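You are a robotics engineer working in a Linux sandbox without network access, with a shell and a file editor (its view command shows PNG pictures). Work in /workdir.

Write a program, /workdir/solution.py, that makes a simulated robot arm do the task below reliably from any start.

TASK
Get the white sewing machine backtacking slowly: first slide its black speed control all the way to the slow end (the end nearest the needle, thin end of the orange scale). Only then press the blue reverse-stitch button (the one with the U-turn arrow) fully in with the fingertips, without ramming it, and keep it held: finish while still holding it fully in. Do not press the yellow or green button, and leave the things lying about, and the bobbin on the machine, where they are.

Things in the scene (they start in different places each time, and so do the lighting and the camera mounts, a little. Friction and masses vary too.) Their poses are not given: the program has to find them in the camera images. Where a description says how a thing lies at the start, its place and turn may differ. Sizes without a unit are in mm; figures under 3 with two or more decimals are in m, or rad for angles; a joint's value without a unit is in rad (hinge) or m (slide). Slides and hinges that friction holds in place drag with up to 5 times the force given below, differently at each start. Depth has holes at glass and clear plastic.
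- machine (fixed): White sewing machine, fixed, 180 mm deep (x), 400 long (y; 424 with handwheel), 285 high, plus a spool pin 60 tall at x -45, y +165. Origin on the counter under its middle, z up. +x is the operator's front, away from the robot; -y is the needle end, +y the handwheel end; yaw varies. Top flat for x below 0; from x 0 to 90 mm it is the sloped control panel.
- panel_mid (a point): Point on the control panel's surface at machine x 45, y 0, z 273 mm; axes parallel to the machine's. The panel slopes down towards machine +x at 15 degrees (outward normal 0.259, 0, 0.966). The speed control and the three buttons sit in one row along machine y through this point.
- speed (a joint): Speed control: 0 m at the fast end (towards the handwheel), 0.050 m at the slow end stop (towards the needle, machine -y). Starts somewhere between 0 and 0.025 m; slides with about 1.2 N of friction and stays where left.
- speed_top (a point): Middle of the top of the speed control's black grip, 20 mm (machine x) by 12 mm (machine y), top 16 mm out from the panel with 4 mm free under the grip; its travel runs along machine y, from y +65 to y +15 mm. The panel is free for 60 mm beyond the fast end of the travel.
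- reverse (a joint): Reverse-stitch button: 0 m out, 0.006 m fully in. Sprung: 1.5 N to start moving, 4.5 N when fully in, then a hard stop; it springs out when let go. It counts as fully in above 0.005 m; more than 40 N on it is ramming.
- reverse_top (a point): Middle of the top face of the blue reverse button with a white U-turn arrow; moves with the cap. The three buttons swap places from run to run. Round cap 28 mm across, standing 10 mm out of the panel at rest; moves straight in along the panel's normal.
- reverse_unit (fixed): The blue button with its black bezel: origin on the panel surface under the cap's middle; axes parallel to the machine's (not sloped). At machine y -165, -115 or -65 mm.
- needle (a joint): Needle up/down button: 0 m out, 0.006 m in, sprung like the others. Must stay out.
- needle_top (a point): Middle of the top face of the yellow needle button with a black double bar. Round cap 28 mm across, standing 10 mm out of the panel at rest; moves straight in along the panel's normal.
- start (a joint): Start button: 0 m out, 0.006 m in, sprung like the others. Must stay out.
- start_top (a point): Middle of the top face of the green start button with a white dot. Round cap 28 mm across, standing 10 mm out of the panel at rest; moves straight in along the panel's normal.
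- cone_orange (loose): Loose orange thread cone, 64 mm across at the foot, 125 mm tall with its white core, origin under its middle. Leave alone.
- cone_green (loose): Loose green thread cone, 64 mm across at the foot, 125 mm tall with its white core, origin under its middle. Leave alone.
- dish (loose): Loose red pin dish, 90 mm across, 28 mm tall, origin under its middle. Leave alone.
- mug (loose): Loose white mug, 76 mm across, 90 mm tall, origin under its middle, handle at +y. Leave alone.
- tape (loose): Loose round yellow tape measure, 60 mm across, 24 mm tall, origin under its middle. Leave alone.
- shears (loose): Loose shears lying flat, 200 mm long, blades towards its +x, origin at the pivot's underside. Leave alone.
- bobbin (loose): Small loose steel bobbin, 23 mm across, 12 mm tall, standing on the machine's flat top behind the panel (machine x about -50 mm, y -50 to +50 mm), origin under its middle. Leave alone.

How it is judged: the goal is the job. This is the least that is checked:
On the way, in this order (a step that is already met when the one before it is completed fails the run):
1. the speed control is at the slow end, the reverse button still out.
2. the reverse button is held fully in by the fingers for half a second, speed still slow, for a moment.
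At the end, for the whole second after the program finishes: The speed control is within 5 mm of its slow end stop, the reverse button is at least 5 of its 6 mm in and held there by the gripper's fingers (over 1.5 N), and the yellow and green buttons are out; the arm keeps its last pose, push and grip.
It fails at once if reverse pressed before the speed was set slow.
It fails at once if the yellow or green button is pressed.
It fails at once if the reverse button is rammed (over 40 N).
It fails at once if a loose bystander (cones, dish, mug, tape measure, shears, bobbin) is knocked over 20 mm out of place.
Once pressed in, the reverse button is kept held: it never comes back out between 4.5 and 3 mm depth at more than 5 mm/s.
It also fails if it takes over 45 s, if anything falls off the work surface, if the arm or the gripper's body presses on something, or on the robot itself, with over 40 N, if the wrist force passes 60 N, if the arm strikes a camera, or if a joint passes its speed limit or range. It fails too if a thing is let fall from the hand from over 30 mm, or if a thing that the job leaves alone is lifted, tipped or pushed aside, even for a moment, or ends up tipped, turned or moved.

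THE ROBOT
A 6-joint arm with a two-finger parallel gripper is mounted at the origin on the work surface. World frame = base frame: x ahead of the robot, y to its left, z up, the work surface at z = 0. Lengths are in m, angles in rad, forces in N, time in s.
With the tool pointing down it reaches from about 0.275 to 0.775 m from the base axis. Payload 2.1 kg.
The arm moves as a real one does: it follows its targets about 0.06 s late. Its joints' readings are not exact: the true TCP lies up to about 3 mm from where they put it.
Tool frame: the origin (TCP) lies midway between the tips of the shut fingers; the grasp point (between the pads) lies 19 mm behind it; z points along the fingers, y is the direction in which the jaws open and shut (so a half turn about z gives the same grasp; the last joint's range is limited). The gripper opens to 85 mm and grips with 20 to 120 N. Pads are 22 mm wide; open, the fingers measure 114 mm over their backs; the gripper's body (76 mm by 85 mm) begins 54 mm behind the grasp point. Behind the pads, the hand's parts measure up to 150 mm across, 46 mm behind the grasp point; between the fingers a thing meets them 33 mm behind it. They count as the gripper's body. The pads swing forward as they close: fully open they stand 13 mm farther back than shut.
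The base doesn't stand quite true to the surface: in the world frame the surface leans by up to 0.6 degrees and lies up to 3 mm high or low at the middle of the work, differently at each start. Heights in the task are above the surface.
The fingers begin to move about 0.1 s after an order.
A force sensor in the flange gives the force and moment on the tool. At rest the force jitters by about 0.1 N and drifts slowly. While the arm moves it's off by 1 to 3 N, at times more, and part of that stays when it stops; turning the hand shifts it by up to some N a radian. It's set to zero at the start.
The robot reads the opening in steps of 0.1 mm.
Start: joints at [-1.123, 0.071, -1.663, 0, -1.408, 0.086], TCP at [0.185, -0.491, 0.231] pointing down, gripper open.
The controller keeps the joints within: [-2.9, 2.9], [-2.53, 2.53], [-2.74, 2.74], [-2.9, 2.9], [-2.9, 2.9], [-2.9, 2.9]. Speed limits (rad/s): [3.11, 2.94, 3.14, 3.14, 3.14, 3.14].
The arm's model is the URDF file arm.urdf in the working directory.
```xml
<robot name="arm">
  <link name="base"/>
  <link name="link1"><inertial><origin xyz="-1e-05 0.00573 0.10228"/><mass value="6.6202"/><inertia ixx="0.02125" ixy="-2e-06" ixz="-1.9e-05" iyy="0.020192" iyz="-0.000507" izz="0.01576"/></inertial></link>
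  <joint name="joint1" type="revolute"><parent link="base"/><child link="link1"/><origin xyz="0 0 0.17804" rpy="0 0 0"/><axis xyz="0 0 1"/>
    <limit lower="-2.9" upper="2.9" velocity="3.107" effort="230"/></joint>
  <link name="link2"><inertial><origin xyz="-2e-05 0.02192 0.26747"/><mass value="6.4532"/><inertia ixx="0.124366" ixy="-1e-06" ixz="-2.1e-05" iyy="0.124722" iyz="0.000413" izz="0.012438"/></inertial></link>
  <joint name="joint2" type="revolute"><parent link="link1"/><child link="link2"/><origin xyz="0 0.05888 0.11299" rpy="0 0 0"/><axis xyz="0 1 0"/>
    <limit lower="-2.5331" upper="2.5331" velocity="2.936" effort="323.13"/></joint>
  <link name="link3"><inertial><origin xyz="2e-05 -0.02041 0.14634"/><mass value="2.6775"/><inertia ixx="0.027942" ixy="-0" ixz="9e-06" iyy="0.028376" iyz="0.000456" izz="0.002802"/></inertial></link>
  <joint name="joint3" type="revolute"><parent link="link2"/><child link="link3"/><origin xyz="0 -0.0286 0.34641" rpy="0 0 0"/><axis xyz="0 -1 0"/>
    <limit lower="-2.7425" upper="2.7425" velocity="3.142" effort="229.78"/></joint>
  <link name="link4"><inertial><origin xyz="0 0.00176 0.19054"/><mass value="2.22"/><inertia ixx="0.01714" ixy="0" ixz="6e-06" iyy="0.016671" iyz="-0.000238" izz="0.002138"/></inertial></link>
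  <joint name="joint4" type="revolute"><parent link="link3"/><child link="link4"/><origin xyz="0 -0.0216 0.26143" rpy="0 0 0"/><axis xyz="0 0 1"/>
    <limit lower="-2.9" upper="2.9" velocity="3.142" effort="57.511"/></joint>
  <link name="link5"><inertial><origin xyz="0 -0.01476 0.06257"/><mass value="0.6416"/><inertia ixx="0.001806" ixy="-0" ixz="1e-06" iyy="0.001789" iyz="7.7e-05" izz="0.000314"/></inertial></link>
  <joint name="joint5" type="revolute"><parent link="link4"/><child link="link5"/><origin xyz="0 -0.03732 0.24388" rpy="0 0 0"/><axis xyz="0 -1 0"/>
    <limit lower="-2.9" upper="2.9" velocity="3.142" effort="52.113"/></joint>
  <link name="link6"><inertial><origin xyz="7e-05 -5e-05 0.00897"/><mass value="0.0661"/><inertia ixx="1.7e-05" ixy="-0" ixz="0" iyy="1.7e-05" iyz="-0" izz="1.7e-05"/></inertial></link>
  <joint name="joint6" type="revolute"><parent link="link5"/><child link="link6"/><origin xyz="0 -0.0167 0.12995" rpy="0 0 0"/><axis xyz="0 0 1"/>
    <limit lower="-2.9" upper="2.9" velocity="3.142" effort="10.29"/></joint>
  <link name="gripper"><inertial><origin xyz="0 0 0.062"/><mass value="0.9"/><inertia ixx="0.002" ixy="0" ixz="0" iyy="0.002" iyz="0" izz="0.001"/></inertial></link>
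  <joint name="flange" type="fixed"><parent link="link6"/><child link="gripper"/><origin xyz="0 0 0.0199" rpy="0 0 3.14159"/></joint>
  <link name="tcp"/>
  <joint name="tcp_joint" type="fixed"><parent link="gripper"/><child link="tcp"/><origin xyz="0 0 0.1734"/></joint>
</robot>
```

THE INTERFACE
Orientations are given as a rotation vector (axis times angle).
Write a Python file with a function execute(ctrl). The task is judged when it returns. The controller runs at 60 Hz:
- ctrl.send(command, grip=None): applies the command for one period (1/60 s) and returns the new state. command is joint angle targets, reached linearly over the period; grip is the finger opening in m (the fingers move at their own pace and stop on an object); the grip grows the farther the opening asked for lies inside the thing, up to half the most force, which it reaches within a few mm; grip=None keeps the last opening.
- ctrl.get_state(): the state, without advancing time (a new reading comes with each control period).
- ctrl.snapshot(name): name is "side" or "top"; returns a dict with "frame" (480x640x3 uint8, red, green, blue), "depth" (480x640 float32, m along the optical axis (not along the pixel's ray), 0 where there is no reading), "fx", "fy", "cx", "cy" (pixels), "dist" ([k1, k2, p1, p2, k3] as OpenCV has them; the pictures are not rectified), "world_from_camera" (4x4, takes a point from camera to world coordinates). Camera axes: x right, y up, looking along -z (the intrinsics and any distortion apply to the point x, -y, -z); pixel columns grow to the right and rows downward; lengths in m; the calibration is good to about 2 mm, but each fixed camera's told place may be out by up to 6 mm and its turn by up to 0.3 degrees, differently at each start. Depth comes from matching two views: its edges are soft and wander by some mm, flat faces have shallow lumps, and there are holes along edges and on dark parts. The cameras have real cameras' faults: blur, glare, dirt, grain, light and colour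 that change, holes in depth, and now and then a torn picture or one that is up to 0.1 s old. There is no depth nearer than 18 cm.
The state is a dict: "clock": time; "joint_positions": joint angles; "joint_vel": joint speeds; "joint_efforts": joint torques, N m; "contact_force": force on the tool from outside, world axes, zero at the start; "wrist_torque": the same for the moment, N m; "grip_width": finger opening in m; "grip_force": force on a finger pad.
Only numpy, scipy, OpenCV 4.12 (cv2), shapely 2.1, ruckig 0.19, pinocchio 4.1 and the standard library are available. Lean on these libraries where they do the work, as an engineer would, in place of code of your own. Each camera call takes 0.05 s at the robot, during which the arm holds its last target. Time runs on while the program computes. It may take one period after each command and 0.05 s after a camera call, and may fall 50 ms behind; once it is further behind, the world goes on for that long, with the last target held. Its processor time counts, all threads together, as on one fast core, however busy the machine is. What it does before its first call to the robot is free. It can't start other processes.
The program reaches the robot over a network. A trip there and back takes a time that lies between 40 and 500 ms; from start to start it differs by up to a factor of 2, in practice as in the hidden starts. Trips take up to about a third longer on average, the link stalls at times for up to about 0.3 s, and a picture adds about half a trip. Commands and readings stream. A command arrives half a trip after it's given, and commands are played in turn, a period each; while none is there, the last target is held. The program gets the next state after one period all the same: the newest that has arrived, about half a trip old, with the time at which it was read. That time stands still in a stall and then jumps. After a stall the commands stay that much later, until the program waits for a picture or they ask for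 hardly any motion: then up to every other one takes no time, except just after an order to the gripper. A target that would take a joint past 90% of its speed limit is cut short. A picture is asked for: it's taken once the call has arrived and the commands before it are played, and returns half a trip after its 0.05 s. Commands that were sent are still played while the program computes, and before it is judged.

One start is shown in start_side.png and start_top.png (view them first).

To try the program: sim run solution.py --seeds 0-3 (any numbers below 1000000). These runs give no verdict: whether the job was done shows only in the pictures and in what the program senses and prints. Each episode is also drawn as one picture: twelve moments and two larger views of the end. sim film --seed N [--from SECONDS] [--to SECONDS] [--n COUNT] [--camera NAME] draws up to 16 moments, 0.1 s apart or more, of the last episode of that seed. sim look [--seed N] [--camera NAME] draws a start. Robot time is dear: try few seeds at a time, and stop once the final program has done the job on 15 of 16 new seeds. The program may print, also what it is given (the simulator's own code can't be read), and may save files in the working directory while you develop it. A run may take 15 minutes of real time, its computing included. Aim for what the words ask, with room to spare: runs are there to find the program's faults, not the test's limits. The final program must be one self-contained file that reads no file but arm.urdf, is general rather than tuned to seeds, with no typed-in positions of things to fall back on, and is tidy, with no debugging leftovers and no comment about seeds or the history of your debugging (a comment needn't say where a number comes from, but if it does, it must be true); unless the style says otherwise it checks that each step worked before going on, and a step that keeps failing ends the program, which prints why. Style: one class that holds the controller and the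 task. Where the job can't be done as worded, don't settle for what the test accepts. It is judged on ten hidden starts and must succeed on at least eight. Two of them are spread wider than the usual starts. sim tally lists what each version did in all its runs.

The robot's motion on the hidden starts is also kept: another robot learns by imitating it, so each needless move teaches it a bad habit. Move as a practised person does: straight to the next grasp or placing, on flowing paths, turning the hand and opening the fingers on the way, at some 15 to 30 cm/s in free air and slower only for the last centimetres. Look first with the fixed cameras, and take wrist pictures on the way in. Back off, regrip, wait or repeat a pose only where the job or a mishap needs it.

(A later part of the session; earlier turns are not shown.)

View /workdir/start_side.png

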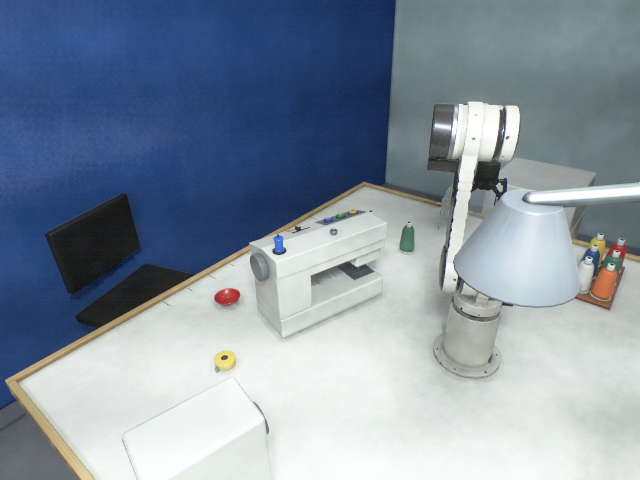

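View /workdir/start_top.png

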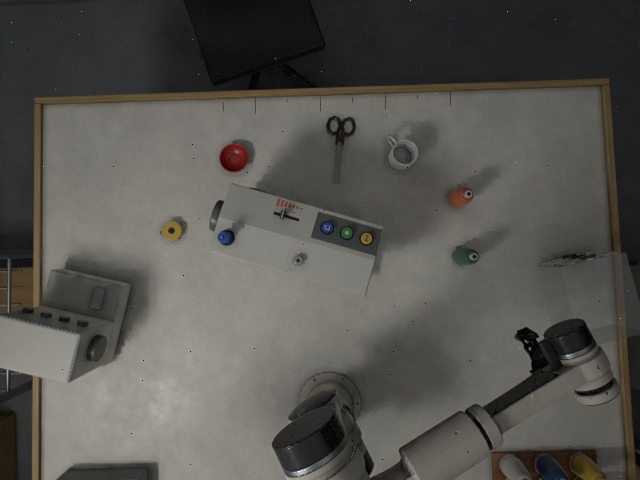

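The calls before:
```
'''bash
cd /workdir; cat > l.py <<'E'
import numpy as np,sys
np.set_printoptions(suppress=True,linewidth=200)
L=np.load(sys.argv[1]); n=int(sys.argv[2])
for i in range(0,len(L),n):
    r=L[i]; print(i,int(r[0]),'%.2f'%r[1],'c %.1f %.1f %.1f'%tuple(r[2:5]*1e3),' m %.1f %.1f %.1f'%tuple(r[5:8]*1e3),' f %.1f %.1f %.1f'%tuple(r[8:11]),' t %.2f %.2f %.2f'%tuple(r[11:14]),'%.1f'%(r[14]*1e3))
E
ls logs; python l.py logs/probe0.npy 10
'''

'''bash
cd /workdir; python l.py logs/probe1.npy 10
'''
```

```text
probe0.npy
probe1.npy
0 0 0.17 c -129.1 -625.7 -78.3  m -129.1 -625.7 -78.3  f 0.0 0.1 0.0  t -0.00 0.00 0.00 85.4
10 0 0.35 c -129.2 -625.7 -77.9  m -129.1 -625.7 -78.3  f 0.0 0.3 0.1  t -0.00 0.01 0.00 85.4
20 0 0.51 c -129.3 -625.4 -74.9  m -129.1 -625.7 -78.3  f 0.0 -0.1 -0.3  t -0.01 -0.00 -0.00 71.0
30 0 0.69 c -129.6 -624.5 -67.5  m -129.5 -625.4 -76.6  f -0.8 0.0 -0.7  t -0.00 0.03 0.00 43.9
40 0 0.85 c -129.7 -621.6 -55.0  m -129.6 -624.8 -70.6  f 0.2 -0.6 -0.2  t -0.01 0.01 0.01 18.9
50 0 1.00 c -129.4 -614.9 -37.2  m -129.8 -623.2 -61.2  f -0.0 0.2 -1.4  t -0.01 0.03 0.01 0.1
60 0 1.18 c -127.9 -601.2 -15.2  m -129.7 -618.2 -45.2  f -0.1 -0.9 -0.7  t -0.02 0.01 -0.00 0.0
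70 0 1.35 c -124.5 -577.5 9.5  m -128.7 -607.0 -23.2  f -1.0 -0.1 -2.2  t -0.05 0.03 -0.01 0.0
80 0 1.50 c -118.5 -541.1 34.7  m -126.4 -589.8 -1.7  f -1.2 0.8 -0.7  t -0.03 0.04 0.00 0.0
90 0 1.68 c -109.5 -490.7 58.2  m -121.4 -557.6 24.8  f -1.7 -1.8 -0.5  t -0.06 0.03 -0.01 0.0
100 0 1.85 c -97.6 -426.9 78.2  m -113.3 -510.4 50.7  f -0.4 -1.0 -0.8  t -0.08 0.02 -0.01 0.0
110 0 2.00 c -83.4 -352.6 92.9  m -103.9 -458.1 71.0  f -2.3 -1.4 0.0  t -0.07 0.05 -0.00 0.0
120 0 2.18 c -67.9 -272.3 101.7  m -89.3 -380.2 89.6  f -4.2 -1.3 -1.3  t -0.07 0.02 -0.00 0.0
130 0 2.34 c -52.2 -191.7 104.4  m -75.1 -305.0 100.7  f -2.6 0.4 -0.2  t -0.07 0.02 0.00 0.0
140 0 2.50 c -37.6 -116.5 101.5  m -60.3 -227.4 106.1  f -4.0 -1.7 -1.0  t -0.06 0.02 0.01 0.0
150 0 2.69 c -25.0 -51.3 94.1  m -42.8 -137.5 104.7  f -4.5 -1.7 -0.7  t -0.06 0.02 0.02 0.0
160 0 2.85 c -15.3 1.0 83.6  m -30.4 -72.0 98.5  f -3.4 -2.9 1.2  t -0.06 0.01 0.01 0.0
170 0 3.02 c -8.3 39.6 71.7  m -19.0 -12.5 88.0  f -4.5 -3.6 2.1  t -0.06 0.00 0.02 0.0
180 0 3.19 c -3.9 65.6 59.8  m -11.0 30.1 76.1  f -4.6 -3.1 0.5  t -0.07 0.01 0.04 0.0
190 0 3.36 c -1.5 81.5 49.2  m -5.8 59.6 63.9  f -4.7 -3.9 -0.5  t -0.08 0.02 0.04 0.0
200 0 3.51 c -0.5 90.3 40.7  m -2.7 76.5 53.5  f -4.2 -2.0 -0.8  t -0.07 -0.00 0.04 0.0
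210 0 3.68 c -0.1 94.5 34.8  m -0.8 87.7 43.6  f -5.2 -2.8 0.2  t -0.08 0.01 0.04 0.0
220 0 3.85 c -0.0 96.3 31.5  m -0.1 93.4 37.4  f -5.1 -3.4 0.6  t -0.10 0.00 0.04 0.0
230 0 4.02 c -0.0 96.9 30.2  m 0.0 95.8 32.9  f -6.1 -2.5 0.1  t -0.08 0.01 0.05 0.0
240 0 4.18 c 0.0 97.0 30.0  m 0.0 96.7 30.7  f -5.1 -3.3 -0.0  t -0.09 0.00 0.04 0.0
250 0 4.35 c 0.0 97.0 27.1  m 0.0 96.9 30.2  f -5.0 -3.3 0.1  t -0.10 0.00 0.04 0.0
260 0 4.53 c 0.0 97.0 17.4  m 0.4 97.1 26.7  f -5.2 -2.6 0.7  t -0.11 -0.00 0.04 0.0
270 0 4.68 c 0.0 97.0 10.5  m 0.1 97.0 17.6  f -5.6 -4.3 0.8  t -0.10 0.00 0.04 0.0
280 1 4.85 c 0.0 97.0 10.0  m -0.3 97.0 10.3  f -4.9 -3.7 -0.3  t -0.11 0.00 0.04 0.0
290 1 5.02 c 0.0 97.0 10.0  m -0.2 97.1 9.7  f -5.5 -3.2 0.0  t -0.11 0.01 0.04 0.0
300 1 5.16 c 0.0 97.0 10.0  m -0.2 97.1 9.7  f -5.6 -3.3 -0.2  t -0.10 0.01 0.05 0.0
310 1 5.35 c 0.0 97.0 9.7  m -0.2 97.1 9.9  f -5.4 -2.7 0.4  t -0.10 0.00 0.04 0.0
320 1 5.53 c 0.0 97.0 9.0  m -0.0 97.3 10.0  f -5.2 -3.5 -0.0  t -0.11 0.01 0.04 0.0
330 1 5.68 c 0.0 97.0 8.3  m 0.2 97.2 9.4  f -5.1 -3.1 0.5  t -0.11 0.00 0.03 0.0
340 1 5.85 c 0.0 97.0 7.7  m 0.2 97.0 8.3  f -5.1 -3.0 -0.1  t -0.10 0.01 0.03 0.0
350 1 6.00 c 0.0 97.0 7.0  m 0.1 96.9 7.8  f -4.8 -2.7 0.5  t -0.10 -0.00 0.05 0.0
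360 1 6.18 c 0.0 97.0 6.3  m 0.1 96.9 7.1  f -5.3 -2.9 0.2  t -0.10 0.00 0.04 0.0
370 1 6.36 c 0.0 97.0 5.7  m 0.0 97.0 6.4  f -4.9 -2.9 -0.1  t -0.09 0.00 0.04 0.0
380 1 6.52 c 0.0 97.0 5.0  m 0.0 97.0 5.8  f -5.3 -3.2 0.1  t -0.09 -0.00 0.05 0.0
390 1 6.68 c 0.0 97.0 4.3  m 0.0 97.0 5.1  f -4.9 -2.8 0.3  t -0.09 0.01 0.04 0.0
400 1 6.85 c 0.0 97.0 3.7  m 0.0 97.0 4.4  f -5.2 -2.8 0.3  t -0.09 0.02 0.05 0.0
410 1 7.01 c 0.0 97.0 3.0  m -0.0 97.0 3.8  f -5.6 -3.1 0.3  t -0.10 0.02 0.04 0.0
420 1 7.16 c 0.0 97.0 2.3  m 0.0 97.0 3.2  f -5.7 -2.6 0.6  t -0.10 0.01 0.05 0.0
430 1 7.36 c 0.0 97.0 1.7  m 0.0 97.0 2.7  f -5.6 -3.0 3.2  t -0.10 0.11 0.05 0.0
440 1 7.49 c 0.0 97.0 1.5  m 0.0 97.0 2.7  f -6.4 -2.9 8.0  t -0.10 0.22 0.04 0.0
450 1 7.68 c 0.0 97.0 1.5  m 0.0 97.0 2.7  f -6.3 -3.0 8.8  t -0.10 0.22 0.04 0.0
460 1 7.85 c 0.0 97.0 1.5  m 0.0 97.0 2.7  f -6.2 -3.0 8.5  t -0.11 0.22 0.05 0.0
470 1 8.01 c 0.0 97.0 1.5  m 0.0 97.0 2.7  f -6.2 -2.9 8.9  t -0.10 0.23 0.04 0.0
480 1 8.18 c 0.0 97.0 1.5  m 0.0 97.0 2.7  f -6.0 -2.7 8.8  t -0.10 0.22 0.04 0.0
490 1 8.36 c 0.0 97.0 1.5  m 0.0 97.0 2.7  f -6.1 -3.0 8.7  t -0.09 0.21 0.03 0.0
500 0 8.51 c 0.0 97.0 2.9  m 0.0 97.0 2.7  f -6.1 -2.8 8.5  t -0.10 0.21 0.04 0.0
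510 0 8.68 c 0.0 97.0 8.6  m -0.1 97.0 3.0  f -5.0 -3.1 -0.6  t -0.09 -0.00 0.05 0.0
520 2 8.85 c 0.0 97.0 9.5  m -0.3 97.4 8.5  f -5.7 -2.8 -0.6  t -0.10 0.02 0.05 0.0
530 2 9.03 c 0.0 97.0 9.5  m 0.1 97.2 9.7  f -5.5 -3.5 -0.2  t -0.12 0.02 0.04 0.0
540 2 9.18 c 0.0 97.0 9.5  m 0.1 97.1 9.8  f -5.6 -3.5 -0.1  t -0.12 0.02 0.04 0.0
550 2 9.33 c 0.0 95.7 9.5  m 0.1 97.0 9.8  f -5.5 -3.3 -0.2  t -0.11 0.01 0.04 0.0
560 2 9.51 c 0.0 92.3 9.5  m 0.1 96.1 9.1  f -5.1 -2.9 -0.6  t -0.09 -0.00 0.04 0.0
570 2 9.68 c 0.0 89.0 9.5  m -0.1 93.7 9.0  f -5.0 -3.3 0.2  t -0.11 0.01 0.04 0.0
580 2 9.84 c 0.0 85.7 9.5  m -0.2 90.5 9.4  f -5.2 -2.8 0.6  t -0.10 0.01 0.04 0.0
590 2 10.02 c 0.0 82.3 9.5  m -0.1 86.9 9.5  f -6.0 -3.0 -0.6  t -0.11 0.02 0.05 0.0
600 2 10.18 c 0.0 79.0 9.5  m -0.0 83.6 9.5  f -5.1 -2.3 -0.2  t -0.09 -0.00 0.05 0.0
610 2 10.34 c 0.0 75.7 9.5  m -0.0 80.4 9.5  f -5.2 -3.0 -0.2  t -0.09 0.00 0.04 0.0
620 2 10.52 c 0.0 72.3 9.5  m -0.0 77.0 9.5  f -5.6 0.7 -0.8  t 0.50 0.03 0.04 -0.0
630 2 10.69 c 0.0 69.0 9.5  m -0.0 73.9 9.5  f -4.5 0.4 0.3  t 0.48 -0.07 0.04 -0.0
640 2 10.86 c 0.0 65.7 9.5  m -0.0 70.3 9.5  f -5.3 0.1 -0.3  t 0.48 -0.03 0.05 -0.0
650 2 11.01 c 0.0 62.3 9.5  m -0.0 67.2 9.5  f -4.7 0.3 -1.1  t 0.47 -0.04 0.04 -0.0
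660 2 11.17 c 0.0 59.0 9.5  m -0.0 64.0 9.5  f -5.8 0.0 -1.7  t 0.47 -0.03 0.04 -0.0
670 2 11.35 c 0.0 55.7 9.5  m -0.0 60.3 9.5  f -5.7 0.2 -1.6  t 0.48 -0.02 0.04 -0.0
680 2 11.52 c 0.0 52.3 9.5  m -0.0 57.0 9.5  f -5.1 0.2 -1.6  t 0.48 -0.03 0.04 -0.0
690 2 11.68 c 0.0 49.0 9.5  m -0.0 53.8 9.5  f -5.1 -0.5 -1.1  t 0.48 -0.03 0.03 -0.0
700 2 11.86 c 0.0 45.7 9.5  m -0.0 50.1 9.5  f -5.2 0.1 -1.1  t 0.48 -0.03 0.03 -0.0
710 2 11.99 c 0.0 42.3 9.5  m -0.0 47.5 9.5  f -4.8 0.4 -1.3  t 0.48 -0.04 0.04 -0.0
720 2 12.18 c 0.0 39.0 9.5  m -0.0 43.6 9.5  f -5.0 0.4 -1.4  t 0.47 -0.02 0.04 -0.0
730 2 12.32 c 0.0 37.0 9.5  m -0.0 40.8 9.5  f -5.8 0.9 -1.3  t 0.49 -0.00 0.05 -0.0
740 2 12.51 c 0.0 37.0 9.5  m -0.0 37.2 9.5  f -4.9 0.9 -1.5  t 0.47 -0.04 0.03 -0.0
750 2 12.69 c 0.0 37.0 9.5  m 0.0 36.7 9.7  f -5.1 0.4 -1.2  t 0.46 -0.01 0.04 -0.0
760 2 12.86 c 0.0 37.0 9.5  m 0.0 36.7 9.6  f -5.0 0.4 -1.3  t 0.46 -0.00 0.04 -0.0
770 2 13.03 c 0.0 37.0 9.5  m -0.0 36.7 9.7  f -4.7 -0.2 -1.0  t 0.39 -0.03 0.03 -0.0
780 2 13.18 c 0.0 37.0 9.5  m -0.0 36.7 9.6  f -4.7 -0.5 -0.8  t 0.27 -0.06 0.05 -0.0
790 2 13.36 c 0.0 37.0 9.5  m -0.0 36.8 9.6  f -4.9 -1.0 0.2  t 0.17 -0.06 0.04 -0.0
800 2 13.53 c 0.0 37.0 9.5  m -0.0 36.8 9.6  f -5.2 -1.8 0.8  t 0.08 0.00 0.04 -0.0
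810 2 13.69 c 0.0 37.0 9.5  m 0.0 36.8 9.6  f -5.5 -1.7 1.0  t 0.01 0.04 0.04 -0.0
820 2 13.84 c 0.0 36.7 9.5  m 0.0 36.9 9.5  f -5.4 -2.3 0.5  t -0.02 0.05 0.04 -0.0
830 2 14.03 c 0.0 36.1 9.5  m 0.0 36.9 9.6  f -5.6 -2.3 0.6  t -0.03 0.05 0.04 -0.0
840 2 14.19 c 0.0 35.4 9.5  m 0.1 36.7 9.5  f -6.4 -0.9 1.5  t 0.25 0.20 0.02 -0.0
850 2 14.34 c 0.0 34.7 9.5  m 0.0 36.1 9.5  f -6.3 0.0 1.7  t 0.43 0.16 0.03 -0.0
860 2 14.49 c 0.0 34.1 9.5  m 0.0 35.2 9.5  f -5.4 0.1 1.6  t 0.43 0.05 0.03 -0.0
870 2 14.68 c 0.0 33.4 9.5  m 0.0 34.3 9.5  f -5.3 0.2 1.0  t 0.43 0.05 0.03 -0.0
880 2 14.86 c 0.0 32.7 9.5  m 0.0 33.5 9.5  f -5.5 -0.2 1.0  t 0.43 0.03 0.03 -0.0
890 2 15.03 c 0.0 32.1 9.5  m 0.0 32.8 9.5  f -5.5 -0.0 1.0  t 0.44 0.03 0.03 -0.0
900 2 15.18 c 0.0 31.4 9.5  m -0.0 32.2 9.5  f -5.7 0.2 1.1  t 0.43 0.02 0.04 -0.0
910 2 15.35 c 0.0 30.7 9.5  m -0.0 31.5 9.5  f -5.2 -0.4 1.1  t 0.43 0.01 0.04 -0.0
920 2 15.52 c 0.0 30.1 9.5  m 0.0 30.9 9.5  f -5.7 -0.6 0.8  t 0.42 0.01 0.04 -0.0
930 2 15.69 c 0.0 29.4 9.5  m -0.0 30.2 9.5  f -4.9 0.0 0.6  t 0.44 -0.01 0.04 -0.0
940 2 15.83 c 0.0 28.7 9.5  m 0.0 29.8 9.5  f -5.6 3.3 0.7  t 0.96 0.10 0.02 -0.0
950 2 16.01 c 0.0 28.1 9.5  m 0.0 29.6 9.5  f -6.0 6.7 0.6  t 1.57 0.11 0.02 -0.0
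960 2 16.18 c 0.0 27.4 9.5  m 0.0 29.5 9.6  f -5.8 9.0 0.5  t 2.07 0.08 0.02 -0.0
970 2 16.35 c 0.0 27.1 9.5  m -0.0 29.4 9.6  f -5.8 11.7 0.9  t 2.53 0.06 0.02 -0.0
980 2 16.52 c 0.0 27.1 9.5  m -0.0 29.3 9.6  f -5.7 13.1 0.7  t 2.78 0.02 0.02 -0.0
990 2 16.68 c 0.0 27.1 9.5  m -0.0 29.3 9.6  f -5.5 13.2 0.1  t 2.78 0.02 0.02 -0.0
1000 2 16.84 c 0.0 27.1 9.5  m -0.0 29.3 9.6  f -5.2 13.2 0.3  t 2.79 0.02 0.03 -0.0
1010 2 17.01 c 0.0 27.1 9.5  m -0.0 29.3 9.6  f -5.3 13.1 0.4  t 2.79 0.01 0.03 -0.0
1020 2 17.17 c 0.0 27.1 9.5  m -0.0 29.3 9.6  f -5.4 13.0 0.5  t 2.79 0.01 0.03 -0.0
1030 0 17.36 c 0.0 27.5 9.5  m -0.0 29.3 9.6  f -5.5 12.9 0.4  t 2.79 0.02 0.02 -0.0
1040 0 17.52 c 0.0 31.0 9.5  m -0.0 29.3 9.6  f -5.4 12.9 0.5  t 2.74 -0.02 0.03 -0.0
1050 0 17.68 c 0.0 32.1 9.5  m 0.0 30.1 9.6  f -6.0 -1.8 -1.0  t 0.08 0.00 0.04 -0.0
1060 0 17.86 c 0.0 32.1 18.1  m 0.2 31.3 9.5  f -5.6 -2.3 -0.7  t -0.09 0.02 0.05 0.0
1070 0 18.00 c 0.0 32.1 36.0  m -0.4 31.6 15.2  f -6.1 -2.5 -0.9  t -0.10 0.02 0.05 0.0
1080 0 18.17 c 0.0 32.1 40.0  m 0.1 32.3 33.8  f -5.0 -3.3 -0.7  t -0.11 -0.00 0.04 0.0
1090 0 18.35 c 0.0 27.9 40.0  m 0.5 32.2 40.4  f -4.9 -3.4 -0.1  t -0.11 0.01 0.03 0.0
1100 0 18.52 c 0.0 9.0 40.0  m -0.1 29.4 39.3  f -5.4 -3.5 -0.2  t -0.13 0.01 0.04 0.0
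1110 0 18.69 c 0.0 -24.1 40.0  m -0.3 21.4 39.4  f -5.5 -2.0 -0.5  t -0.04 0.00 0.04 0.0
1120 0 18.86 c 0.0 -62.5 40.0  m -0.3 -6.3 39.8  f -5.5 -0.6 -0.4  t -0.07 0.01 0.04 0.0
1130 0 18.99 c 0.0 -94.4 40.0  m -0.4 -36.3 40.3  f -4.7 -3.7 -0.7  t -0.09 -0.01 0.04 0.0
1140 0 19.19 c 0.0 -111.7 40.0  m -0.4 -81.3 40.7  f -6.9 -3.2 0.2  t -0.12 0.02 0.05 0.0
1150 0 19.32 c 0.0 -115.0 40.0  m -0.3 -103.1 40.7  f -5.0 -4.0 -0.5  t -0.15 0.02 0.04 0.0
1160 0 19.50 c 0.0 -115.0 37.5  m -0.0 -114.8 40.2  f -5.3 -2.9 0.1  t -0.12 0.01 0.04 0.0
1170 0 19.69 c 0.0 -115.0 27.0  m 0.2 -114.9 38.8  f -5.1 -3.0 0.6  t -0.09 0.01 0.04 0.0
1180 0 19.86 c 0.0 -115.0 18.4  m 0.1 -114.8 29.0  f -5.3 -3.7 -0.3  t -0.09 -0.00 0.04 0.0
1190 3 20.01 c 0.0 -115.0 17.5  m -0.3 -115.0 19.6  f -5.4 -2.8 -0.6  t -0.10 0.01 0.04 0.0
1200 3 20.17 c 0.0 -115.0 17.5  m -0.2 -115.0 17.3  f -5.5 -2.7 0.4  t -0.09 0.00 0.04 0.0
1210 3 20.35 c 0.0 -115.0 17.5  m -0.2 -115.0 17.3  f -5.4 -2.6 0.3  t -0.09 0.01 0.04 0.0
1220 3 20.51 c 0.0 -115.0 17.3  m -0.1 -114.9 17.5  f -5.0 -2.6 0.1  t -0.09 0.00 0.04 0.0
1230 3 20.69 c 0.0 -115.0 16.6  m 0.1 -114.9 17.6  f -4.7 -2.7 0.5  t -0.08 -0.01 0.04 0.0
1240 3 20.85 c 0.0 -115.0 15.9  m 0.2 -114.9 17.1  f -5.3 -3.2 0.8  t -0.09 0.00 0.05 0.0
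1250 3 21.02 c 0.0 -115.0 15.3  m 0.1 -115.0 15.9  f -5.7 -2.8 0.3  t -0.09 0.01 0.04 0.0
1260 3 21.19 c 0.0 -115.0 14.6  m 0.1 -115.0 15.1  f -5.2 -3.1 0.7  t -0.09 0.01 0.04 0.0
1270 3 21.34 c 0.0 -115.0 13.9  m 0.1 -115.1 14.7  f -5.6 -3.0 0.6  t -0.08 0.02 0.04 0.0
1280 3 21.49 c 0.0 -115.0 13.3  m 0.0 -115.1 14.1  f -5.8 -2.7 0.2  t -0.08 0.02 0.05 0.0
1290 3 21.68 c 0.0 -115.0 12.6  m 0.0 -115.1 13.3  f -5.1 -2.5 -0.3  t -0.10 0.01 0.04 0.0
1300 3 21.86 c 0.0 -115.0 11.9  m 0.0 -115.0 12.6  f -5.0 -3.0 0.4  t -0.09 -0.00 0.04 0.0
1310 3 22.01 c 0.0 -115.0 11.3  m 0.0 -115.0 12.0  f -5.5 -2.6 0.4  t -0.09 0.02 0.04 0.0
1320 3 22.15 c 0.0 -115.0 10.6  m 0.0 -115.0 11.6  f -5.9 -2.7 1.5  t -0.07 0.04 0.04 0.0
1330 3 22.34 c 0.0 -115.0 9.9  m 0.0 -115.0 11.0  f -5.2 -2.4 1.8  t -0.05 0.01 0.05 0.0
1340 3 22.51 c 0.0 -115.0 9.3  m 0.0 -115.0 10.9  f -6.0 -2.2 2.2  t -0.02 0.09 0.04 0.0
1350 3 22.69 c 0.0 -115.0 8.6  m 0.0 -115.0 10.0  f -5.7 -2.8 2.3  t -0.03 0.06 0.03 0.0
1360 3 22.86 c 0.0 -115.0 7.9  m 0.0 -115.0 9.4  f -5.3 -1.9 2.6  t 0.02 0.07 0.04 0.0
1370 3 23.01 c 0.0 -115.0 7.3  m 0.0 -115.0 8.8  f -6.1 -2.3 3.3  t 0.03 0.08 0.04 0.0
1380 3 23.18 c 0.0 -115.0 6.6  m 0.0 -115.0 8.1  f -6.2 -2.5 3.2  t 0.05 0.10 0.05 0.0
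1390 3 23.36 c 0.0 -115.0 5.9  m 0.0 -115.0 7.4  f -5.9 -2.1 3.9  t 0.10 0.11 0.05 0.0
1400 3 23.51 c 0.0 -115.0 5.3  m 0.0 -115.0 6.8  f -6.1 -1.7 4.2  t 0.12 0.12 0.05 0.0
1410 3 23.68 c 0.0 -115.0 4.6  m 0.0 -115.0 6.1  f -6.6 -2.2 4.8  t 0.14 0.14 0.04 0.0
1420 3 23.81 c 0.0 -115.0 3.9  m 0.0 -115.0 5.6  f -6.4 -1.8 7.6  t 0.20 0.19 0.04 0.0
1430 3 24.01 c 0.0 -115.0 3.5  m 0.0 -115.0 5.5  f -7.4 -2.5 12.1  t 0.12 0.34 0.03 0.0
1440 3 24.06 c 0.0 -115.0 3.5  m 0.0 -115.0 5.5  f -7.0 -2.3 13.0  t 0.10 0.37 0.04 0.0
1450 3 24.36 c 0.0 -115.0 3.5  m 0.0 -115.0 5.4  f -7.6 -2.2 18.5  t 0.12 0.52 0.04 0.0
1460 3 24.50 c 0.0 -115.0 3.5  m 0.0 -115.0 5.4  f -7.5 -2.5 18.8  t 0.12 0.52 0.03 0.0
1470 3 24.68 c 0.0 -115.0 3.5  m 0.0 -115.0 5.4  f -7.6 -2.2 18.9  t 0.12 0.53 0.04 0.0
1480 3 24.85 c 0.0 -115.0 3.5  m 0.0 -115.0 5.4  f -7.7 -2.4 18.9  t 0.12 0.53 0.04 0.0
1490 3 25.01 c 0.0 -115.0 3.5  m 0.0 -115.0 5.4  f -8.0 -2.3 19.0  t 0.11 0.53 0.04 0.0
1500 3 25.18 c 0.0 -115.0 3.5  m 0.0 -115.0 5.4  f -7.7 -2.4 18.9  t 0.12 0.53 0.03 0.0
1510 3 25.35 c 0.0 -115.0 3.5  m 0.0 -115.0 5.4  f -7.8 -2.5 18.8  t 0.12 0.53 0.05 0.0
1520 3 25.52 c 0.0 -115.0 3.5  m 0.0 -115.0 5.4  f -7.4 -2.2 18.8  t 0.11 0.52 0.04 0.0
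1530 3 25.69 c 0.0 -115.0 3.5  m 0.0 -115.0 5.4  f -7.7 -2.2 19.2  t 0.12 0.53 0.03 0.0
1540 3 25.78 c 0.0 -115.0 3.5  m 0.0 -115.0 5.4  f -7.4 -2.0 19.0  t 0.11 0.53 0.04 0.0
```

```text
0 0 0.17 c -354.4 -663.6 -138.6  m -354.4 -663.6 -138.6  f 0.1 -0.1 -0.2  t -0.01 -0.01 0.00 85.4
10 0 0.32 c -354.4 -663.7 -138.1  m -354.4 -663.6 -138.6  f -0.1 0.0 0.1  t -0.00 -0.00 -0.01 85.4
20 0 0.47 c -354.5 -663.7 -135.1  m -354.4 -663.6 -138.6  f -0.0 0.1 -0.1  t 0.00 -0.00 0.00 72.1
30 0 0.65 c -354.6 -663.5 -127.7  m -354.6 -663.4 -136.7  f 0.6 0.4 -0.6  t -0.00 0.00 0.00 46.6
40 0 0.84 c -354.0 -661.8 -115.0  m -354.6 -663.4 -129.0  f 0.1 0.2 0.1  t -0.01 0.00 0.00 16.2
50 0 1.00 c -351.7 -656.4 -96.7  m -354.1 -662.1 -117.9  f -0.2 -0.3 0.5  t -0.01 0.01 0.00 0.0
60 0 1.17 c -345.9 -644.0 -73.5  m -352.2 -657.6 -100.0  f -0.4 0.0 -1.7  t -0.02 -0.00 0.00 0.0
70 0 1.34 c -334.9 -621.0 -46.8  m -346.8 -645.7 -76.0  f 1.0 -0.3 0.7  t -0.02 -0.01 0.00 0.0
80 0 1.47 c -317.1 -584.2 -18.5  m -339.6 -630.6 -56.4  f 1.9 1.1 -1.5  t -0.03 -0.01 0.02 0.0
90 0 1.68 c -291.6 -531.9 9.5  m -321.5 -593.3 -22.8  f -1.0 0.8 -0.4  t -0.09 0.01 -0.00 0.0
100 0 1.84 c -258.9 -464.8 35.0  m -298.0 -544.4 4.8  f 1.0 1.1 3.1  t -0.04 -0.04 0.02 0.0
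110 0 2.01 c -220.3 -385.8 56.3  m -267.1 -480.2 31.6  f 2.0 0.4 -0.8  t -0.05 -0.05 0.03 0.0
120 0 2.17 c -178.6 -300.0 72.1  m -229.7 -403.1 54.4  f 5.5 3.4 0.6  t -0.03 -0.07 0.04 0.0
130 0 2.34 c -136.9 -213.4 81.7  m -188.4 -317.5 71.4  f 2.6 3.5 1.0  t -0.02 -0.10 0.06 0.0
140 0 2.51 c -98.3 -132.3 85.2  m -146.7 -229.8 82.7  f 2.7 4.7 1.4  t 0.00 -0.13 0.05 0.0
150 0 2.67 c -65.5 -62.0 83.3  m -109.3 -150.7 86.9  f 2.7 3.7 2.9  t 0.02 -0.15 0.06 0.0
160 0 2.84 c -39.8 -5.6 77.1  m -72.9 -73.9 85.4  f 4.1 3.0 0.6  t 0.03 -0.16 0.07 0.0
170 0 2.99 c -21.6 36.0 68.2  m -47.9 -19.9 80.2  f 2.3 4.1 -0.8  t 0.04 -0.17 0.08 0.0
180 0 3.17 c -10.2 63.9 58.1  m -26.4 27.8 71.2  f 3.2 4.9 0.1  t 0.04 -0.18 0.08 0.0
190 0 3.34 c -4.0 80.9 48.5  m -12.8 59.9 60.7  f 2.8 5.0 -1.4  t 0.04 -0.19 0.10 0.0
200 0 3.50 c -1.2 90.1 40.5  m -5.7 77.9 51.3  f 3.5 5.6 -1.1  t 0.06 -0.18 0.10 0.0
210 0 3.67 c -0.2 94.5 34.8  m -1.8 88.6 42.3  f 3.1 5.3 -1.1  t 0.04 -0.18 0.10 0.0
220 0 3.83 c -0.0 96.3 31.5  m -0.4 93.6 36.8  f 3.4 5.5 -0.8  t 0.04 -0.19 0.10 0.0
230 0 4.00 c -0.0 96.9 30.2  m -0.0 95.9 32.8  f 3.2 5.7 -0.6  t 0.03 -0.18 0.11 0.0
240 0 4.17 c 0.0 97.0 30.0  m -0.0 96.8 30.7  f 3.3 5.7 -0.5  t 0.03 -0.19 0.10 0.0
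250 0 4.34 c 0.0 97.0 27.1  m 0.0 96.9 30.2  f 3.4 5.5 -0.5  t 0.04 -0.19 0.10 0.0
260 0 4.49 c 0.0 97.0 17.4  m 0.3 97.0 28.2  f 3.5 5.7 0.4  t 0.03 -0.19 0.10 0.0
270 0 4.67 c 0.0 97.0 10.5  m 0.1 96.9 17.6  f 3.6 4.8 -0.4  t 0.03 -0.20 0.11 0.0
280 1 4.83 c 0.0 97.0 10.0  m -0.3 96.9 10.4  f 3.5 5.6 0.2  t 0.04 -0.20 0.10 0.0
290 1 5.01 c 0.0 97.0 10.0  m -0.2 97.0 9.7  f 3.3 5.5 0.2  t 0.03 -0.20 0.10 0.0
300 1 5.17 c 0.0 97.0 10.0  m -0.2 97.0 9.7  f 3.3 5.2 0.4  t 0.03 -0.20 0.11 0.0
310 1 5.34 c 0.0 97.0 9.7  m -0.1 97.1 9.9  f 3.4 5.3 0.3  t 0.03 -0.21 0.09 0.0
320 1 5.49 c 0.0 97.0 9.0  m -0.0 97.1 10.0  f 3.7 5.3 0.2  t 0.03 -0.20 0.10 0.0
330 1 5.67 c 0.0 97.0 8.3  m 0.2 97.2 9.4  f 3.4 5.8 0.2  t 0.04 -0.19 0.11 0.0
340 1 5.83 c 0.0 97.0 7.7  m 0.1 97.0 8.4  f 3.2 5.2 0.2  t 0.03 -0.20 0.11 0.0
350 1 6.00 c 0.0 97.0 7.0  m 0.1 96.9 7.8  f 2.2 5.3 0.0  t 0.03 -0.19 0.10 0.0
360 1 6.16 c 0.0 97.0 6.3  m 0.0 97.0 7.2  f 3.4 5.5 -0.1  t 0.03 -0.19 0.11 0.0
370 1 6.34 c 0.0 97.0 5.7  m 0.0 97.0 6.4  f 2.6 6.1 -0.4  t 0.03 -0.19 0.10 0.0
380 1 6.51 c 0.0 97.0 5.0  m -0.0 97.0 5.7  f 3.5 5.4 0.0  t 0.03 -0.19 0.11 0.0
390 1 6.66 c 0.0 97.0 4.3  m -0.0 97.0 5.1  f 3.3 5.7 -0.1  t 0.03 -0.20 0.11 0.0
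400 1 6.83 c 0.0 97.0 3.7  m -0.0 97.0 4.4  f 3.5 5.8 -0.3  t 0.03 -0.19 0.11 0.0
410 1 7.01 c 0.0 97.0 3.0  m -0.0 97.0 3.7  f 3.7 5.4 0.3  t 0.03 -0.20 0.11 0.0
420 1 7.17 c 0.0 97.0 2.3  m -0.0 97.0 3.1  f 3.5 5.5 -0.1  t 0.02 -0.19 0.10 0.0
430 1 7.33 c 0.0 97.0 1.7  m -0.0 97.0 2.4  f 3.2 5.5 0.1  t 0.04 -0.19 0.11 0.0
440 1 7.49 c 0.0 97.0 1.0  m -0.0 97.0 2.0  f 2.7 5.5 2.3  t 0.03 -0.10 0.11 0.0
450 1 7.67 c 0.0 97.0 0.8  m -0.0 97.0 2.0  f 1.8 5.4 8.9  t 0.05 0.10 0.10 0.0
460 1 7.84 c 0.0 97.0 0.8  m -0.0 97.0 2.0  f 1.8 5.7 9.6  t 0.05 0.10 0.10 0.0
470 1 8.00 c 0.0 97.0 0.8  m -0.0 97.0 2.0  f 1.8 5.7 9.8  t 0.04 0.10 0.10 0.0
480 1 8.17 c 0.0 97.0 0.8  m -0.0 97.0 2.0  f 1.9 5.7 9.6  t 0.05 0.10 0.11 0.0
490 1 8.32 c 0.0 97.0 0.8  m -0.0 97.0 2.0  f 2.0 5.7 9.8  t 0.05 0.10 0.10 0.0
500 1 8.51 c 0.0 97.0 0.8  m -0.0 97.0 2.0  f 1.8 5.4 9.8  t 0.04 0.10 0.11 0.0
510 0 8.68 c 0.0 97.0 1.7  m -0.0 97.0 2.0  f 1.8 5.6 9.7  t 0.05 0.09 0.11 0.0
520 0 8.83 c 0.0 97.0 7.4  m -0.0 97.0 2.0  f 2.9 5.3 2.7  t -0.01 -0.15 0.09 0.0
530 2 8.99 c 0.0 97.0 8.8  m -0.4 97.3 6.6  f 3.5 5.7 -0.8  t 0.04 -0.19 0.10 0.0
540 2 9.18 c 0.0 97.0 8.8  m 0.1 97.3 9.0  f 3.7 4.9 -0.3  t 0.03 -0.19 0.10 0.0
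550 2 9.34 c 0.0 97.0 8.8  m 0.1 97.1 9.0  f 3.3 5.2 -0.5  t 0.03 -0.19 0.10 0.0
560 2 9.51 c 0.0 96.0 8.8  m 0.1 97.0 9.0  f 3.4 5.2 -0.5  t 0.02 -0.19 0.10 0.0
570 2 9.67 c 0.0 92.7 8.8  m 0.1 96.5 8.7  f 3.8 5.5 -0.2  t 0.05 -0.19 0.11 0.0
580 2 9.84 c 0.0 89.3 8.8  m 0.0 92.7 8.2  f 3.1 5.6 -0.1  t 0.03 -0.19 0.11 0.0
590 2 9.99 c 0.0 86.0 8.8  m -0.1 89.7 8.7  f 3.1 5.7 -1.2  t 0.04 -0.17 0.11 0.0
600 2 10.17 c 0.0 82.7 8.8  m -0.1 86.4 8.8  f 3.4 5.9 0.6  t 0.03 -0.19 0.11 0.0
610 2 10.34 c 0.0 79.3 8.8  m -0.1 82.9 8.8  f 3.9 5.5 -0.2  t 0.03 -0.19 0.11 0.0
620 2 10.50 c 0.0 76.0 8.8  m -0.0 79.8 8.8  f 4.0 6.1 0.0  t 0.04 -0.20 0.12 0.0
630 2 10.66 c 0.0 72.7 8.8  m -0.0 76.6 8.8  f 3.3 5.8 -0.2  t 0.03 -0.19 0.09 0.0
640 2 10.84 c 0.0 69.3 8.8  m -0.0 72.9 8.8  f 3.5 6.2 -0.1  t 0.04 -0.19 0.12 0.0
650 2 11.00 c 0.0 66.0 8.8  m -0.0 69.8 8.8  f 3.5 5.4 -0.4  t 0.03 -0.20 0.12 0.0
660 2 11.17 c 0.0 62.7 8.8  m -0.0 66.4 8.8  f 3.6 5.4 -0.2  t 0.03 -0.20 0.11 0.0
670 2 11.32 c 0.0 59.3 8.8  m -0.0 63.5 8.8  f 3.6 6.4 -0.1  t 0.04 -0.18 0.11 0.0
680 2 11.50 c 0.0 56.0 8.8  m 0.0 60.2 8.8  f 3.1 9.7 -0.6  t 0.78 -0.11 0.09 -0.0
690 2 11.67 c 0.0 52.7 8.8  m -0.0 57.0 8.8  f 3.0 9.1 -1.3  t 0.79 -0.18 0.10 -0.0
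700 2 11.82 c 0.0 49.3 8.8  m 0.0 53.8 8.8  f 2.8 9.8 -0.8  t 0.78 -0.09 0.09 -0.0
710 2 12.00 c 0.0 46.0 8.8  m 0.0 49.9 8.8  f 3.3 9.0 -1.1  t 0.80 -0.06 0.10 -0.0
720 2 12.15 c 0.0 42.7 8.8  m 0.0 46.9 8.8  f 3.0 9.9 -1.1  t 0.80 -0.09 0.10 -0.0
730 2 12.33 c 0.0 39.3 8.8  m 0.0 43.1 8.8  f 3.2 9.2 -0.7  t 0.80 -0.12 0.09 -0.0
740 2 12.49 c 0.0 37.0 8.8  m -0.0 39.9 8.8  f 2.8 10.2 -0.3  t 0.80 -0.16 0.11 -0.0
750 2 12.67 c 0.0 37.0 8.8  m -0.0 36.8 8.8  f 3.3 10.1 -1.0  t 0.78 -0.22 0.11 -0.0
760 2 12.84 c 0.0 37.0 8.8  m -0.0 36.7 8.8  f 3.5 10.4 -1.8  t 0.78 -0.21 0.11 -0.0
770 2 13.00 c 0.0 37.0 8.8  m -0.0 36.7 8.8  f 3.1 9.9 -1.6  t 0.77 -0.19 0.11 -0.0
780 2 13.16 c 0.0 37.0 8.8  m -0.0 36.7 8.8  f 3.0 9.2 -1.3  t 0.63 -0.22 0.11 -0.0
790 2 13.33 c 0.0 37.0 8.8  m -0.1 36.7 8.8  f 3.3 8.8 -0.8  t 0.50 -0.24 0.12 -0.0
800 2 13.47 c 0.0 37.0 8.8  m -0.1 36.8 8.8  f 3.1 8.2 -0.6  t 0.41 -0.24 0.11 -0.0
810 2 13.68 c 0.0 37.0 8.8  m -0.1 36.8 8.8  f 3.3 7.7 -0.4  t 0.34 -0.26 0.11 -0.0
820 2 13.83 c 0.0 37.0 8.8  m -0.1 36.8 8.8  f 3.6 7.3 -0.4  t 0.29 -0.24 0.12 -0.0
830 2 14.00 c 0.0 36.8 8.8  m -0.0 36.8 8.8  f 3.3 7.3 -0.1  t 0.23 -0.18 0.11 -0.0
840 2 14.18 c 0.0 36.1 8.8  m -0.0 36.8 8.8  f 2.9 7.2 -0.0  t 0.21 -0.13 0.11 -0.0
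850 2 14.33 c 0.0 35.5 8.8  m 0.0 36.7 8.8  f 1.9 8.3 -0.5  t 0.50 0.02 0.10 -0.0
860 2 14.51 c 0.0 34.8 8.8  m 0.0 36.1 8.7  f 1.6 10.6 0.3  t 0.77 0.15 0.10 -0.0
870 2 14.67 c 0.0 34.1 8.8  m 0.0 35.2 8.8  f 2.3 10.2 0.2  t 0.77 0.04 0.10 -0.0
880 2 14.84 c 0.0 33.5 8.8  m 0.0 34.5 8.8  f 2.6 10.3 0.3  t 0.78 -0.02 0.10 -0.0
890 2 15.01 c 0.0 32.8 8.8  m 0.0 33.6 8.8  f 2.1 9.6 -0.0  t 0.77 0.02 0.10 -0.0
900 2 15.18 c 0.0 32.1 8.8  m 0.0 32.9 8.8  f 2.0 9.7 -0.1  t 0.78 0.02 0.09 -0.0
910 2 15.34 c 0.0 31.5 8.8  m 0.0 32.2 8.8  f 2.5 9.7 -0.9  t 0.78 0.04 0.09 -0.0
920 2 15.50 c 0.0 30.8 8.8  m 0.0 31.6 8.8  f 2.5 9.5 -0.6  t 0.77 0.04 0.08 -0.0
930 2 15.67 c 0.0 30.1 8.8  m 0.0 30.9 8.8  f 2.0 9.6 -1.1  t 0.77 0.04 0.10 -0.0
940 2 15.84 c 0.0 29.5 8.8  m 0.0 30.4 8.8  f 1.9 9.7 -1.0  t 0.78 0.03 0.09 -0.0
950 2 16.00 c 0.0 28.8 8.8  m 0.0 29.7 8.8  f 1.8 9.6 -0.9  t 0.78 0.02 0.09 -0.0
960 2 16.17 c 0.0 28.1 8.8  m 0.0 29.1 8.8  f 1.9 9.9 -0.5  t 0.77 0.02 0.08 -0.0
970 2 16.34 c 0.0 27.5 8.8  m 0.0 28.3 8.8  f 2.0 9.7 -0.7  t 0.78 0.01 0.09 -0.0
980 2 16.50 c 0.0 26.8 8.8  m -0.0 27.7 8.8  f 2.0 9.7 -0.8  t 0.79 -0.00 0.09 -0.0
990 2 16.67 c 0.0 26.1 8.8  m -0.0 27.0 8.8  f 2.0 9.9 -0.6  t 0.79 -0.01 0.10 -0.0
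1000 2 16.82 c 0.0 25.5 8.8  m -0.0 26.4 8.8  f 1.9 9.8 -0.9  t 0.78 -0.02 0.09 -0.0
1010 2 17.01 c 0.0 24.8 8.8  m -0.0 25.7 8.8  f 2.1 9.8 -0.7  t 0.78 -0.02 0.09 -0.0
1020 2 17.15 c 0.0 24.1 8.8  m -0.0 25.1 8.8  f 2.6 10.2 -0.6  t 0.78 -0.02 0.10 -0.0
1030 2 17.32 c 0.0 23.5 8.8  m -0.0 24.5 8.8  f 2.6 10.0 -0.7  t 0.78 -0.05 0.11 -0.0
1040 2 17.51 c 0.0 22.8 8.8  m -0.0 23.7 8.8  f 2.8 9.9 -1.2  t 0.79 -0.04 0.09 -0.0
1050 2 17.67 c 0.0 22.1 8.8  m -0.0 23.0 8.8  f 2.5 10.1 -0.9  t 0.79 -0.06 0.10 -0.0
1060 2 17.84 c 0.0 21.5 8.8  m -0.0 22.7 8.8  f 2.1 14.7 -0.9  t 1.52 0.06 0.11 -0.0
1070 2 18.01 c 0.0 20.8 8.8  m -0.0 22.5 8.8  f 2.0 17.2 -0.9  t 2.04 0.05 0.10 -0.0
1080 2 18.18 c 0.0 20.1 8.8  m -0.0 22.4 8.8  f 2.0 19.3 -0.7  t 2.51 0.05 0.10 -0.0
1090 2 18.34 c 0.0 20.0 8.8  m -0.0 22.3 8.8  f 2.3 22.0 -0.3  t 2.98 0.05 0.10 -0.0
1100 2 18.50 c 0.0 20.0 8.8  m -0.0 22.2 8.8  f 1.8 23.0 -0.6  t 3.21 0.03 0.09 -0.0
1110 2 18.68 c 0.0 20.0 8.8  m -0.0 22.2 8.8  f 1.9 23.0 -1.0  t 3.20 0.04 0.09 -0.0
1120 2 18.82 c 0.0 20.0 8.8  m -0.0 22.2 8.8  f 2.0 22.9 -0.5  t 3.20 0.03 0.09 -0.0
1130 2 18.99 c 0.0 20.0 8.8  m -0.0 22.2 8.8  f 2.2 23.1 -0.7  t 3.20 0.03 0.10 -0.0
1140 2 19.17 c 0.0 20.0 8.8  m -0.0 22.2 8.8  f 1.9 22.9 -0.7  t 3.21 0.03 0.09 -0.0
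1150 0 19.33 c 0.0 20.8 8.8  m -0.0 22.2 8.8  f 1.7 22.9 -0.6  t 3.21 0.03 0.09 -0.0
1160 0 19.50 c 0.0 24.4 8.8  m -0.1 22.3 8.8  f 2.6 20.9 -0.1  t 2.80 -0.13 0.11 -0.0
1170 0 19.68 c 0.0 25.0 9.1  m 0.0 23.3 8.9  f 2.4 5.6 -0.1  t 0.03 -0.19 0.10 -0.0
1180 0 19.84 c 0.0 25.0 21.4  m 0.1 23.9 9.2  f 3.1 4.9 -1.0  t 0.03 -0.19 0.11 0.0
1190 0 20.00 c 0.0 25.0 38.0  m -0.4 24.7 19.3  f 3.2 5.7 -1.4  t 0.04 -0.17 0.11 0.0
1200 0 20.17 c 0.0 24.9 40.0  m 0.5 25.2 38.0  f 3.2 5.8 0.4  t 0.03 -0.18 0.10 0.0
1210 0 20.34 c 0.0 16.3 40.0  m 0.4 25.0 40.2  f 3.4 5.8 -0.9  t 0.04 -0.17 0.12 0.0
1220 0 20.51 c 0.0 -12.3 40.0  m -0.1 19.1 39.2  f 4.1 6.9 0.1  t 0.09 -0.19 0.11 0.0
1230 0 20.67 c 0.0 -57.5 40.0  m -0.3 -6.2 39.6  f 2.5 6.7 -0.2  t 0.08 -0.19 0.11 0.0
1240 0 20.83 c 0.0 -106.5 40.0  m -0.6 -50.2 40.1  f 2.9 5.0 0.2  t 0.06 -0.18 0.11 0.0
1250 0 20.98 c 0.0 -144.6 40.0  m -0.7 -93.1 40.4  f 3.4 5.5 -0.2  t 0.02 -0.20 0.11 0.0
1260 0 21.17 c 0.0 -162.7 40.0  m -0.8 -141.8 40.3  f 3.6 5.0 -1.4  t -0.02 -0.19 0.10 0.0
1270 0 21.34 c 0.0 -165.0 40.0  m -0.7 -163.4 40.5  f 3.3 5.2 -0.5  t -0.01 -0.18 0.10 0.0
1280 0 21.51 c 0.0 -165.0 35.8  m -0.4 -165.2 39.9  f 3.1 5.8 -0.6  t 0.03 -0.19 0.11 0.0
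1290 0 21.68 c 0.0 -165.0 24.2  m 0.4 -164.6 35.6  f 3.3 5.6 0.3  t 0.03 -0.20 0.10 0.0
1300 0 21.82 c 0.0 -165.0 17.1  m 0.1 -164.7 26.1  f 3.1 5.7 1.2  t 0.03 -0.20 0.11 0.0
1310 3 22.01 c 0.0 -165.0 16.8  m -0.3 -164.8 16.9  f 3.8 5.5 -1.0  t 0.04 -0.19 0.10 0.0
1320 3 22.18 c 0.0 -165.0 16.8  m -0.2 -164.9 16.6  f 3.7 5.4 -0.3  t 0.03 -0.19 0.10 0.0
1330 3 22.34 c 0.0 -165.0 16.8  m -0.2 -164.9 16.7  f 3.7 5.6 0.0  t 0.03 -0.20 0.11 0.0
1340 3 22.51 c 0.0 -165.0 16.4  m -0.1 -164.9 16.8  f 3.5 5.6 -0.1  t 0.03 -0.19 0.11 0.0
1350 3 22.67 c 0.0 -165.0 15.7  m 0.1 -164.9 16.9  f 3.5 5.4 -0.1  t 0.03 -0.20 0.10 0.0
1360 3 22.83 c 0.0 -165.0 15.1  m 0.2 -164.9 16.1  f 3.7 5.5 0.2  t 0.03 -0.20 0.10 0.0
1370 3 23.01 c 0.0 -165.0 14.4  m 0.1 -165.0 15.0  f 3.5 5.9 0.5  t 0.04 -0.20 0.11 0.0
1380 3 23.18 c 0.0 -165.0 13.7  m 0.1 -165.0 14.4  f 3.5 5.9 0.2  t 0.02 -0.19 0.11 0.0
1390 3 23.33 c 0.0 -165.0 13.1  m 0.0 -165.0 13.8  f 3.2 5.9 0.6  t 0.03 -0.20 0.11 0.0
1400 3 23.48 c 0.0 -165.0 12.4  m 0.0 -165.0 13.3  f 3.6 5.7 0.1  t 0.03 -0.20 0.10 0.0
1410 3 23.67 c 0.0 -165.0 11.7  m -0.0 -165.0 12.5  f 3.4 5.6 0.1  t 0.03 -0.19 0.11 0.0
1420 3 23.84 c 0.0 -165.0 11.1  m 0.0 -165.0 11.8  f 3.7 5.2 0.1  t 0.03 -0.19 0.11 0.0
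1430 3 24.01 c 0.0 -165.0 10.4  m -0.0 -165.0 11.3  f 3.4 5.9 1.8  t 0.05 -0.14 0.10 -0.0
1440 3 24.18 c 0.0 -165.0 9.7  m -0.0 -165.0 10.6  f 2.9 5.8 2.6  t 0.08 -0.13 0.10 -0.0
1450 3 24.34 c 0.0 -165.0 9.1  m -0.0 -165.1 9.9  f 3.0 5.8 2.4  t 0.12 -0.11 0.11 -0.0
1460 3 24.49 c 0.0 -165.0 8.4  m -0.0 -165.1 9.3  f 3.3 6.5 2.5  t 0.15 -0.09 0.11 -0.0
1470 3 24.67 c 0.0 -165.0 7.7  m -0.0 -165.1 8.6  f 2.9 6.7 3.0  t 0.20 -0.07 0.11 -0.0
1480 3 24.82 c 0.0 -165.0 7.1  m -0.0 -165.1 7.9  f 2.8 7.0 3.2  t 0.24 -0.03 0.10 -0.0
1490 3 25.00 c 0.0 -165.0 6.4  m -0.0 -165.1 7.2  f 2.9 6.6 3.7  t 0.28 -0.01 0.10 -0.0
1500 3 25.17 c 0.0 -165.0 5.7  m -0.0 -165.1 6.6  f 2.6 7.1 4.4  t 0.31 0.02 0.10 -0.0
1510 3 25.33 c 0.0 -165.0 5.1  m -0.0 -165.1 5.9  f 2.6 7.5 4.7  t 0.36 0.05 0.11 -0.0
1520 3 25.51 c 0.0 -165.0 4.4  m -0.0 -165.1 5.6  f 2.1 8.1 9.2  t 0.42 0.19 0.11 -0.0
1530 3 25.68 c 0.0 -165.0 4.3  m -0.0 -165.1 5.5  f 1.1 8.0 13.6  t 0.46 0.31 0.10 -0.0
1540 3 25.83 c 0.0 -165.0 4.3  m -0.0 -165.1 5.5  f 1.1 7.3 13.9  t 0.37 0.32 0.11 -0.0
1550 3 25.99 c 0.0 -165.0 4.3  m -0.0 -165.1 5.5  f 1.2 7.6 13.9  t 0.37 0.31 0.11 -0.0
1560 3 26.16 c 0.0 -165.0 4.3  m -0.0 -165.1 5.5  f 1.3 7.4 13.7  t 0.36 0.31 0.11 -0.0
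1570 3 26.33 c 0.0 -165.0 4.3  m -0.0 -165.1 5.5  f 1.4 7.5 13.9  t 0.36 0.31 0.11 -0.0
1580 3 26.51 c 0.0 -165.0 4.3  m -0.0 -165.1 5.5  f 1.0 7.8 13.8  t 0.37 0.31 0.11 -0.0
1590 3 26.65 c 0.0 -165.0 4.3  m -0.0 -165.1 5.5  f 1.1 7.5 14.0  t 0.37 0.29 0.10 -0.0
1600 3 26.80 c 0.0 -165.0 4.3  m -0.0 -165.1 5.5  f 0.9 7.4 13.8  t 0.36 0.31 0.10 -0.0
1610 3 27.01 c 0.0 -165.0 4.3  m -0.0 -165.1 5.5  f 1.1 7.7 13.8  t 0.37 0.32 0.11 -0.0
1620 3 27.18 c 0.0 -165.0 4.3  m -0.0 -165.1 5.5  f 1.3 7.5 13.8  t 0.35 0.31 0.11 -0.0
1630 3 27.32 c 0.0 -165.0 4.3  m -0.0 -165.1 5.5  f 1.3 7.5 13.8  t 0.36 0.31 0.11 -0.0
1640 3 27.49 c 0.0 -165.0 4.3  m -0.0 -165.1 5.5  f 1.1 7.8 13.5  t 0.37 0.30 0.11 -0.0
```

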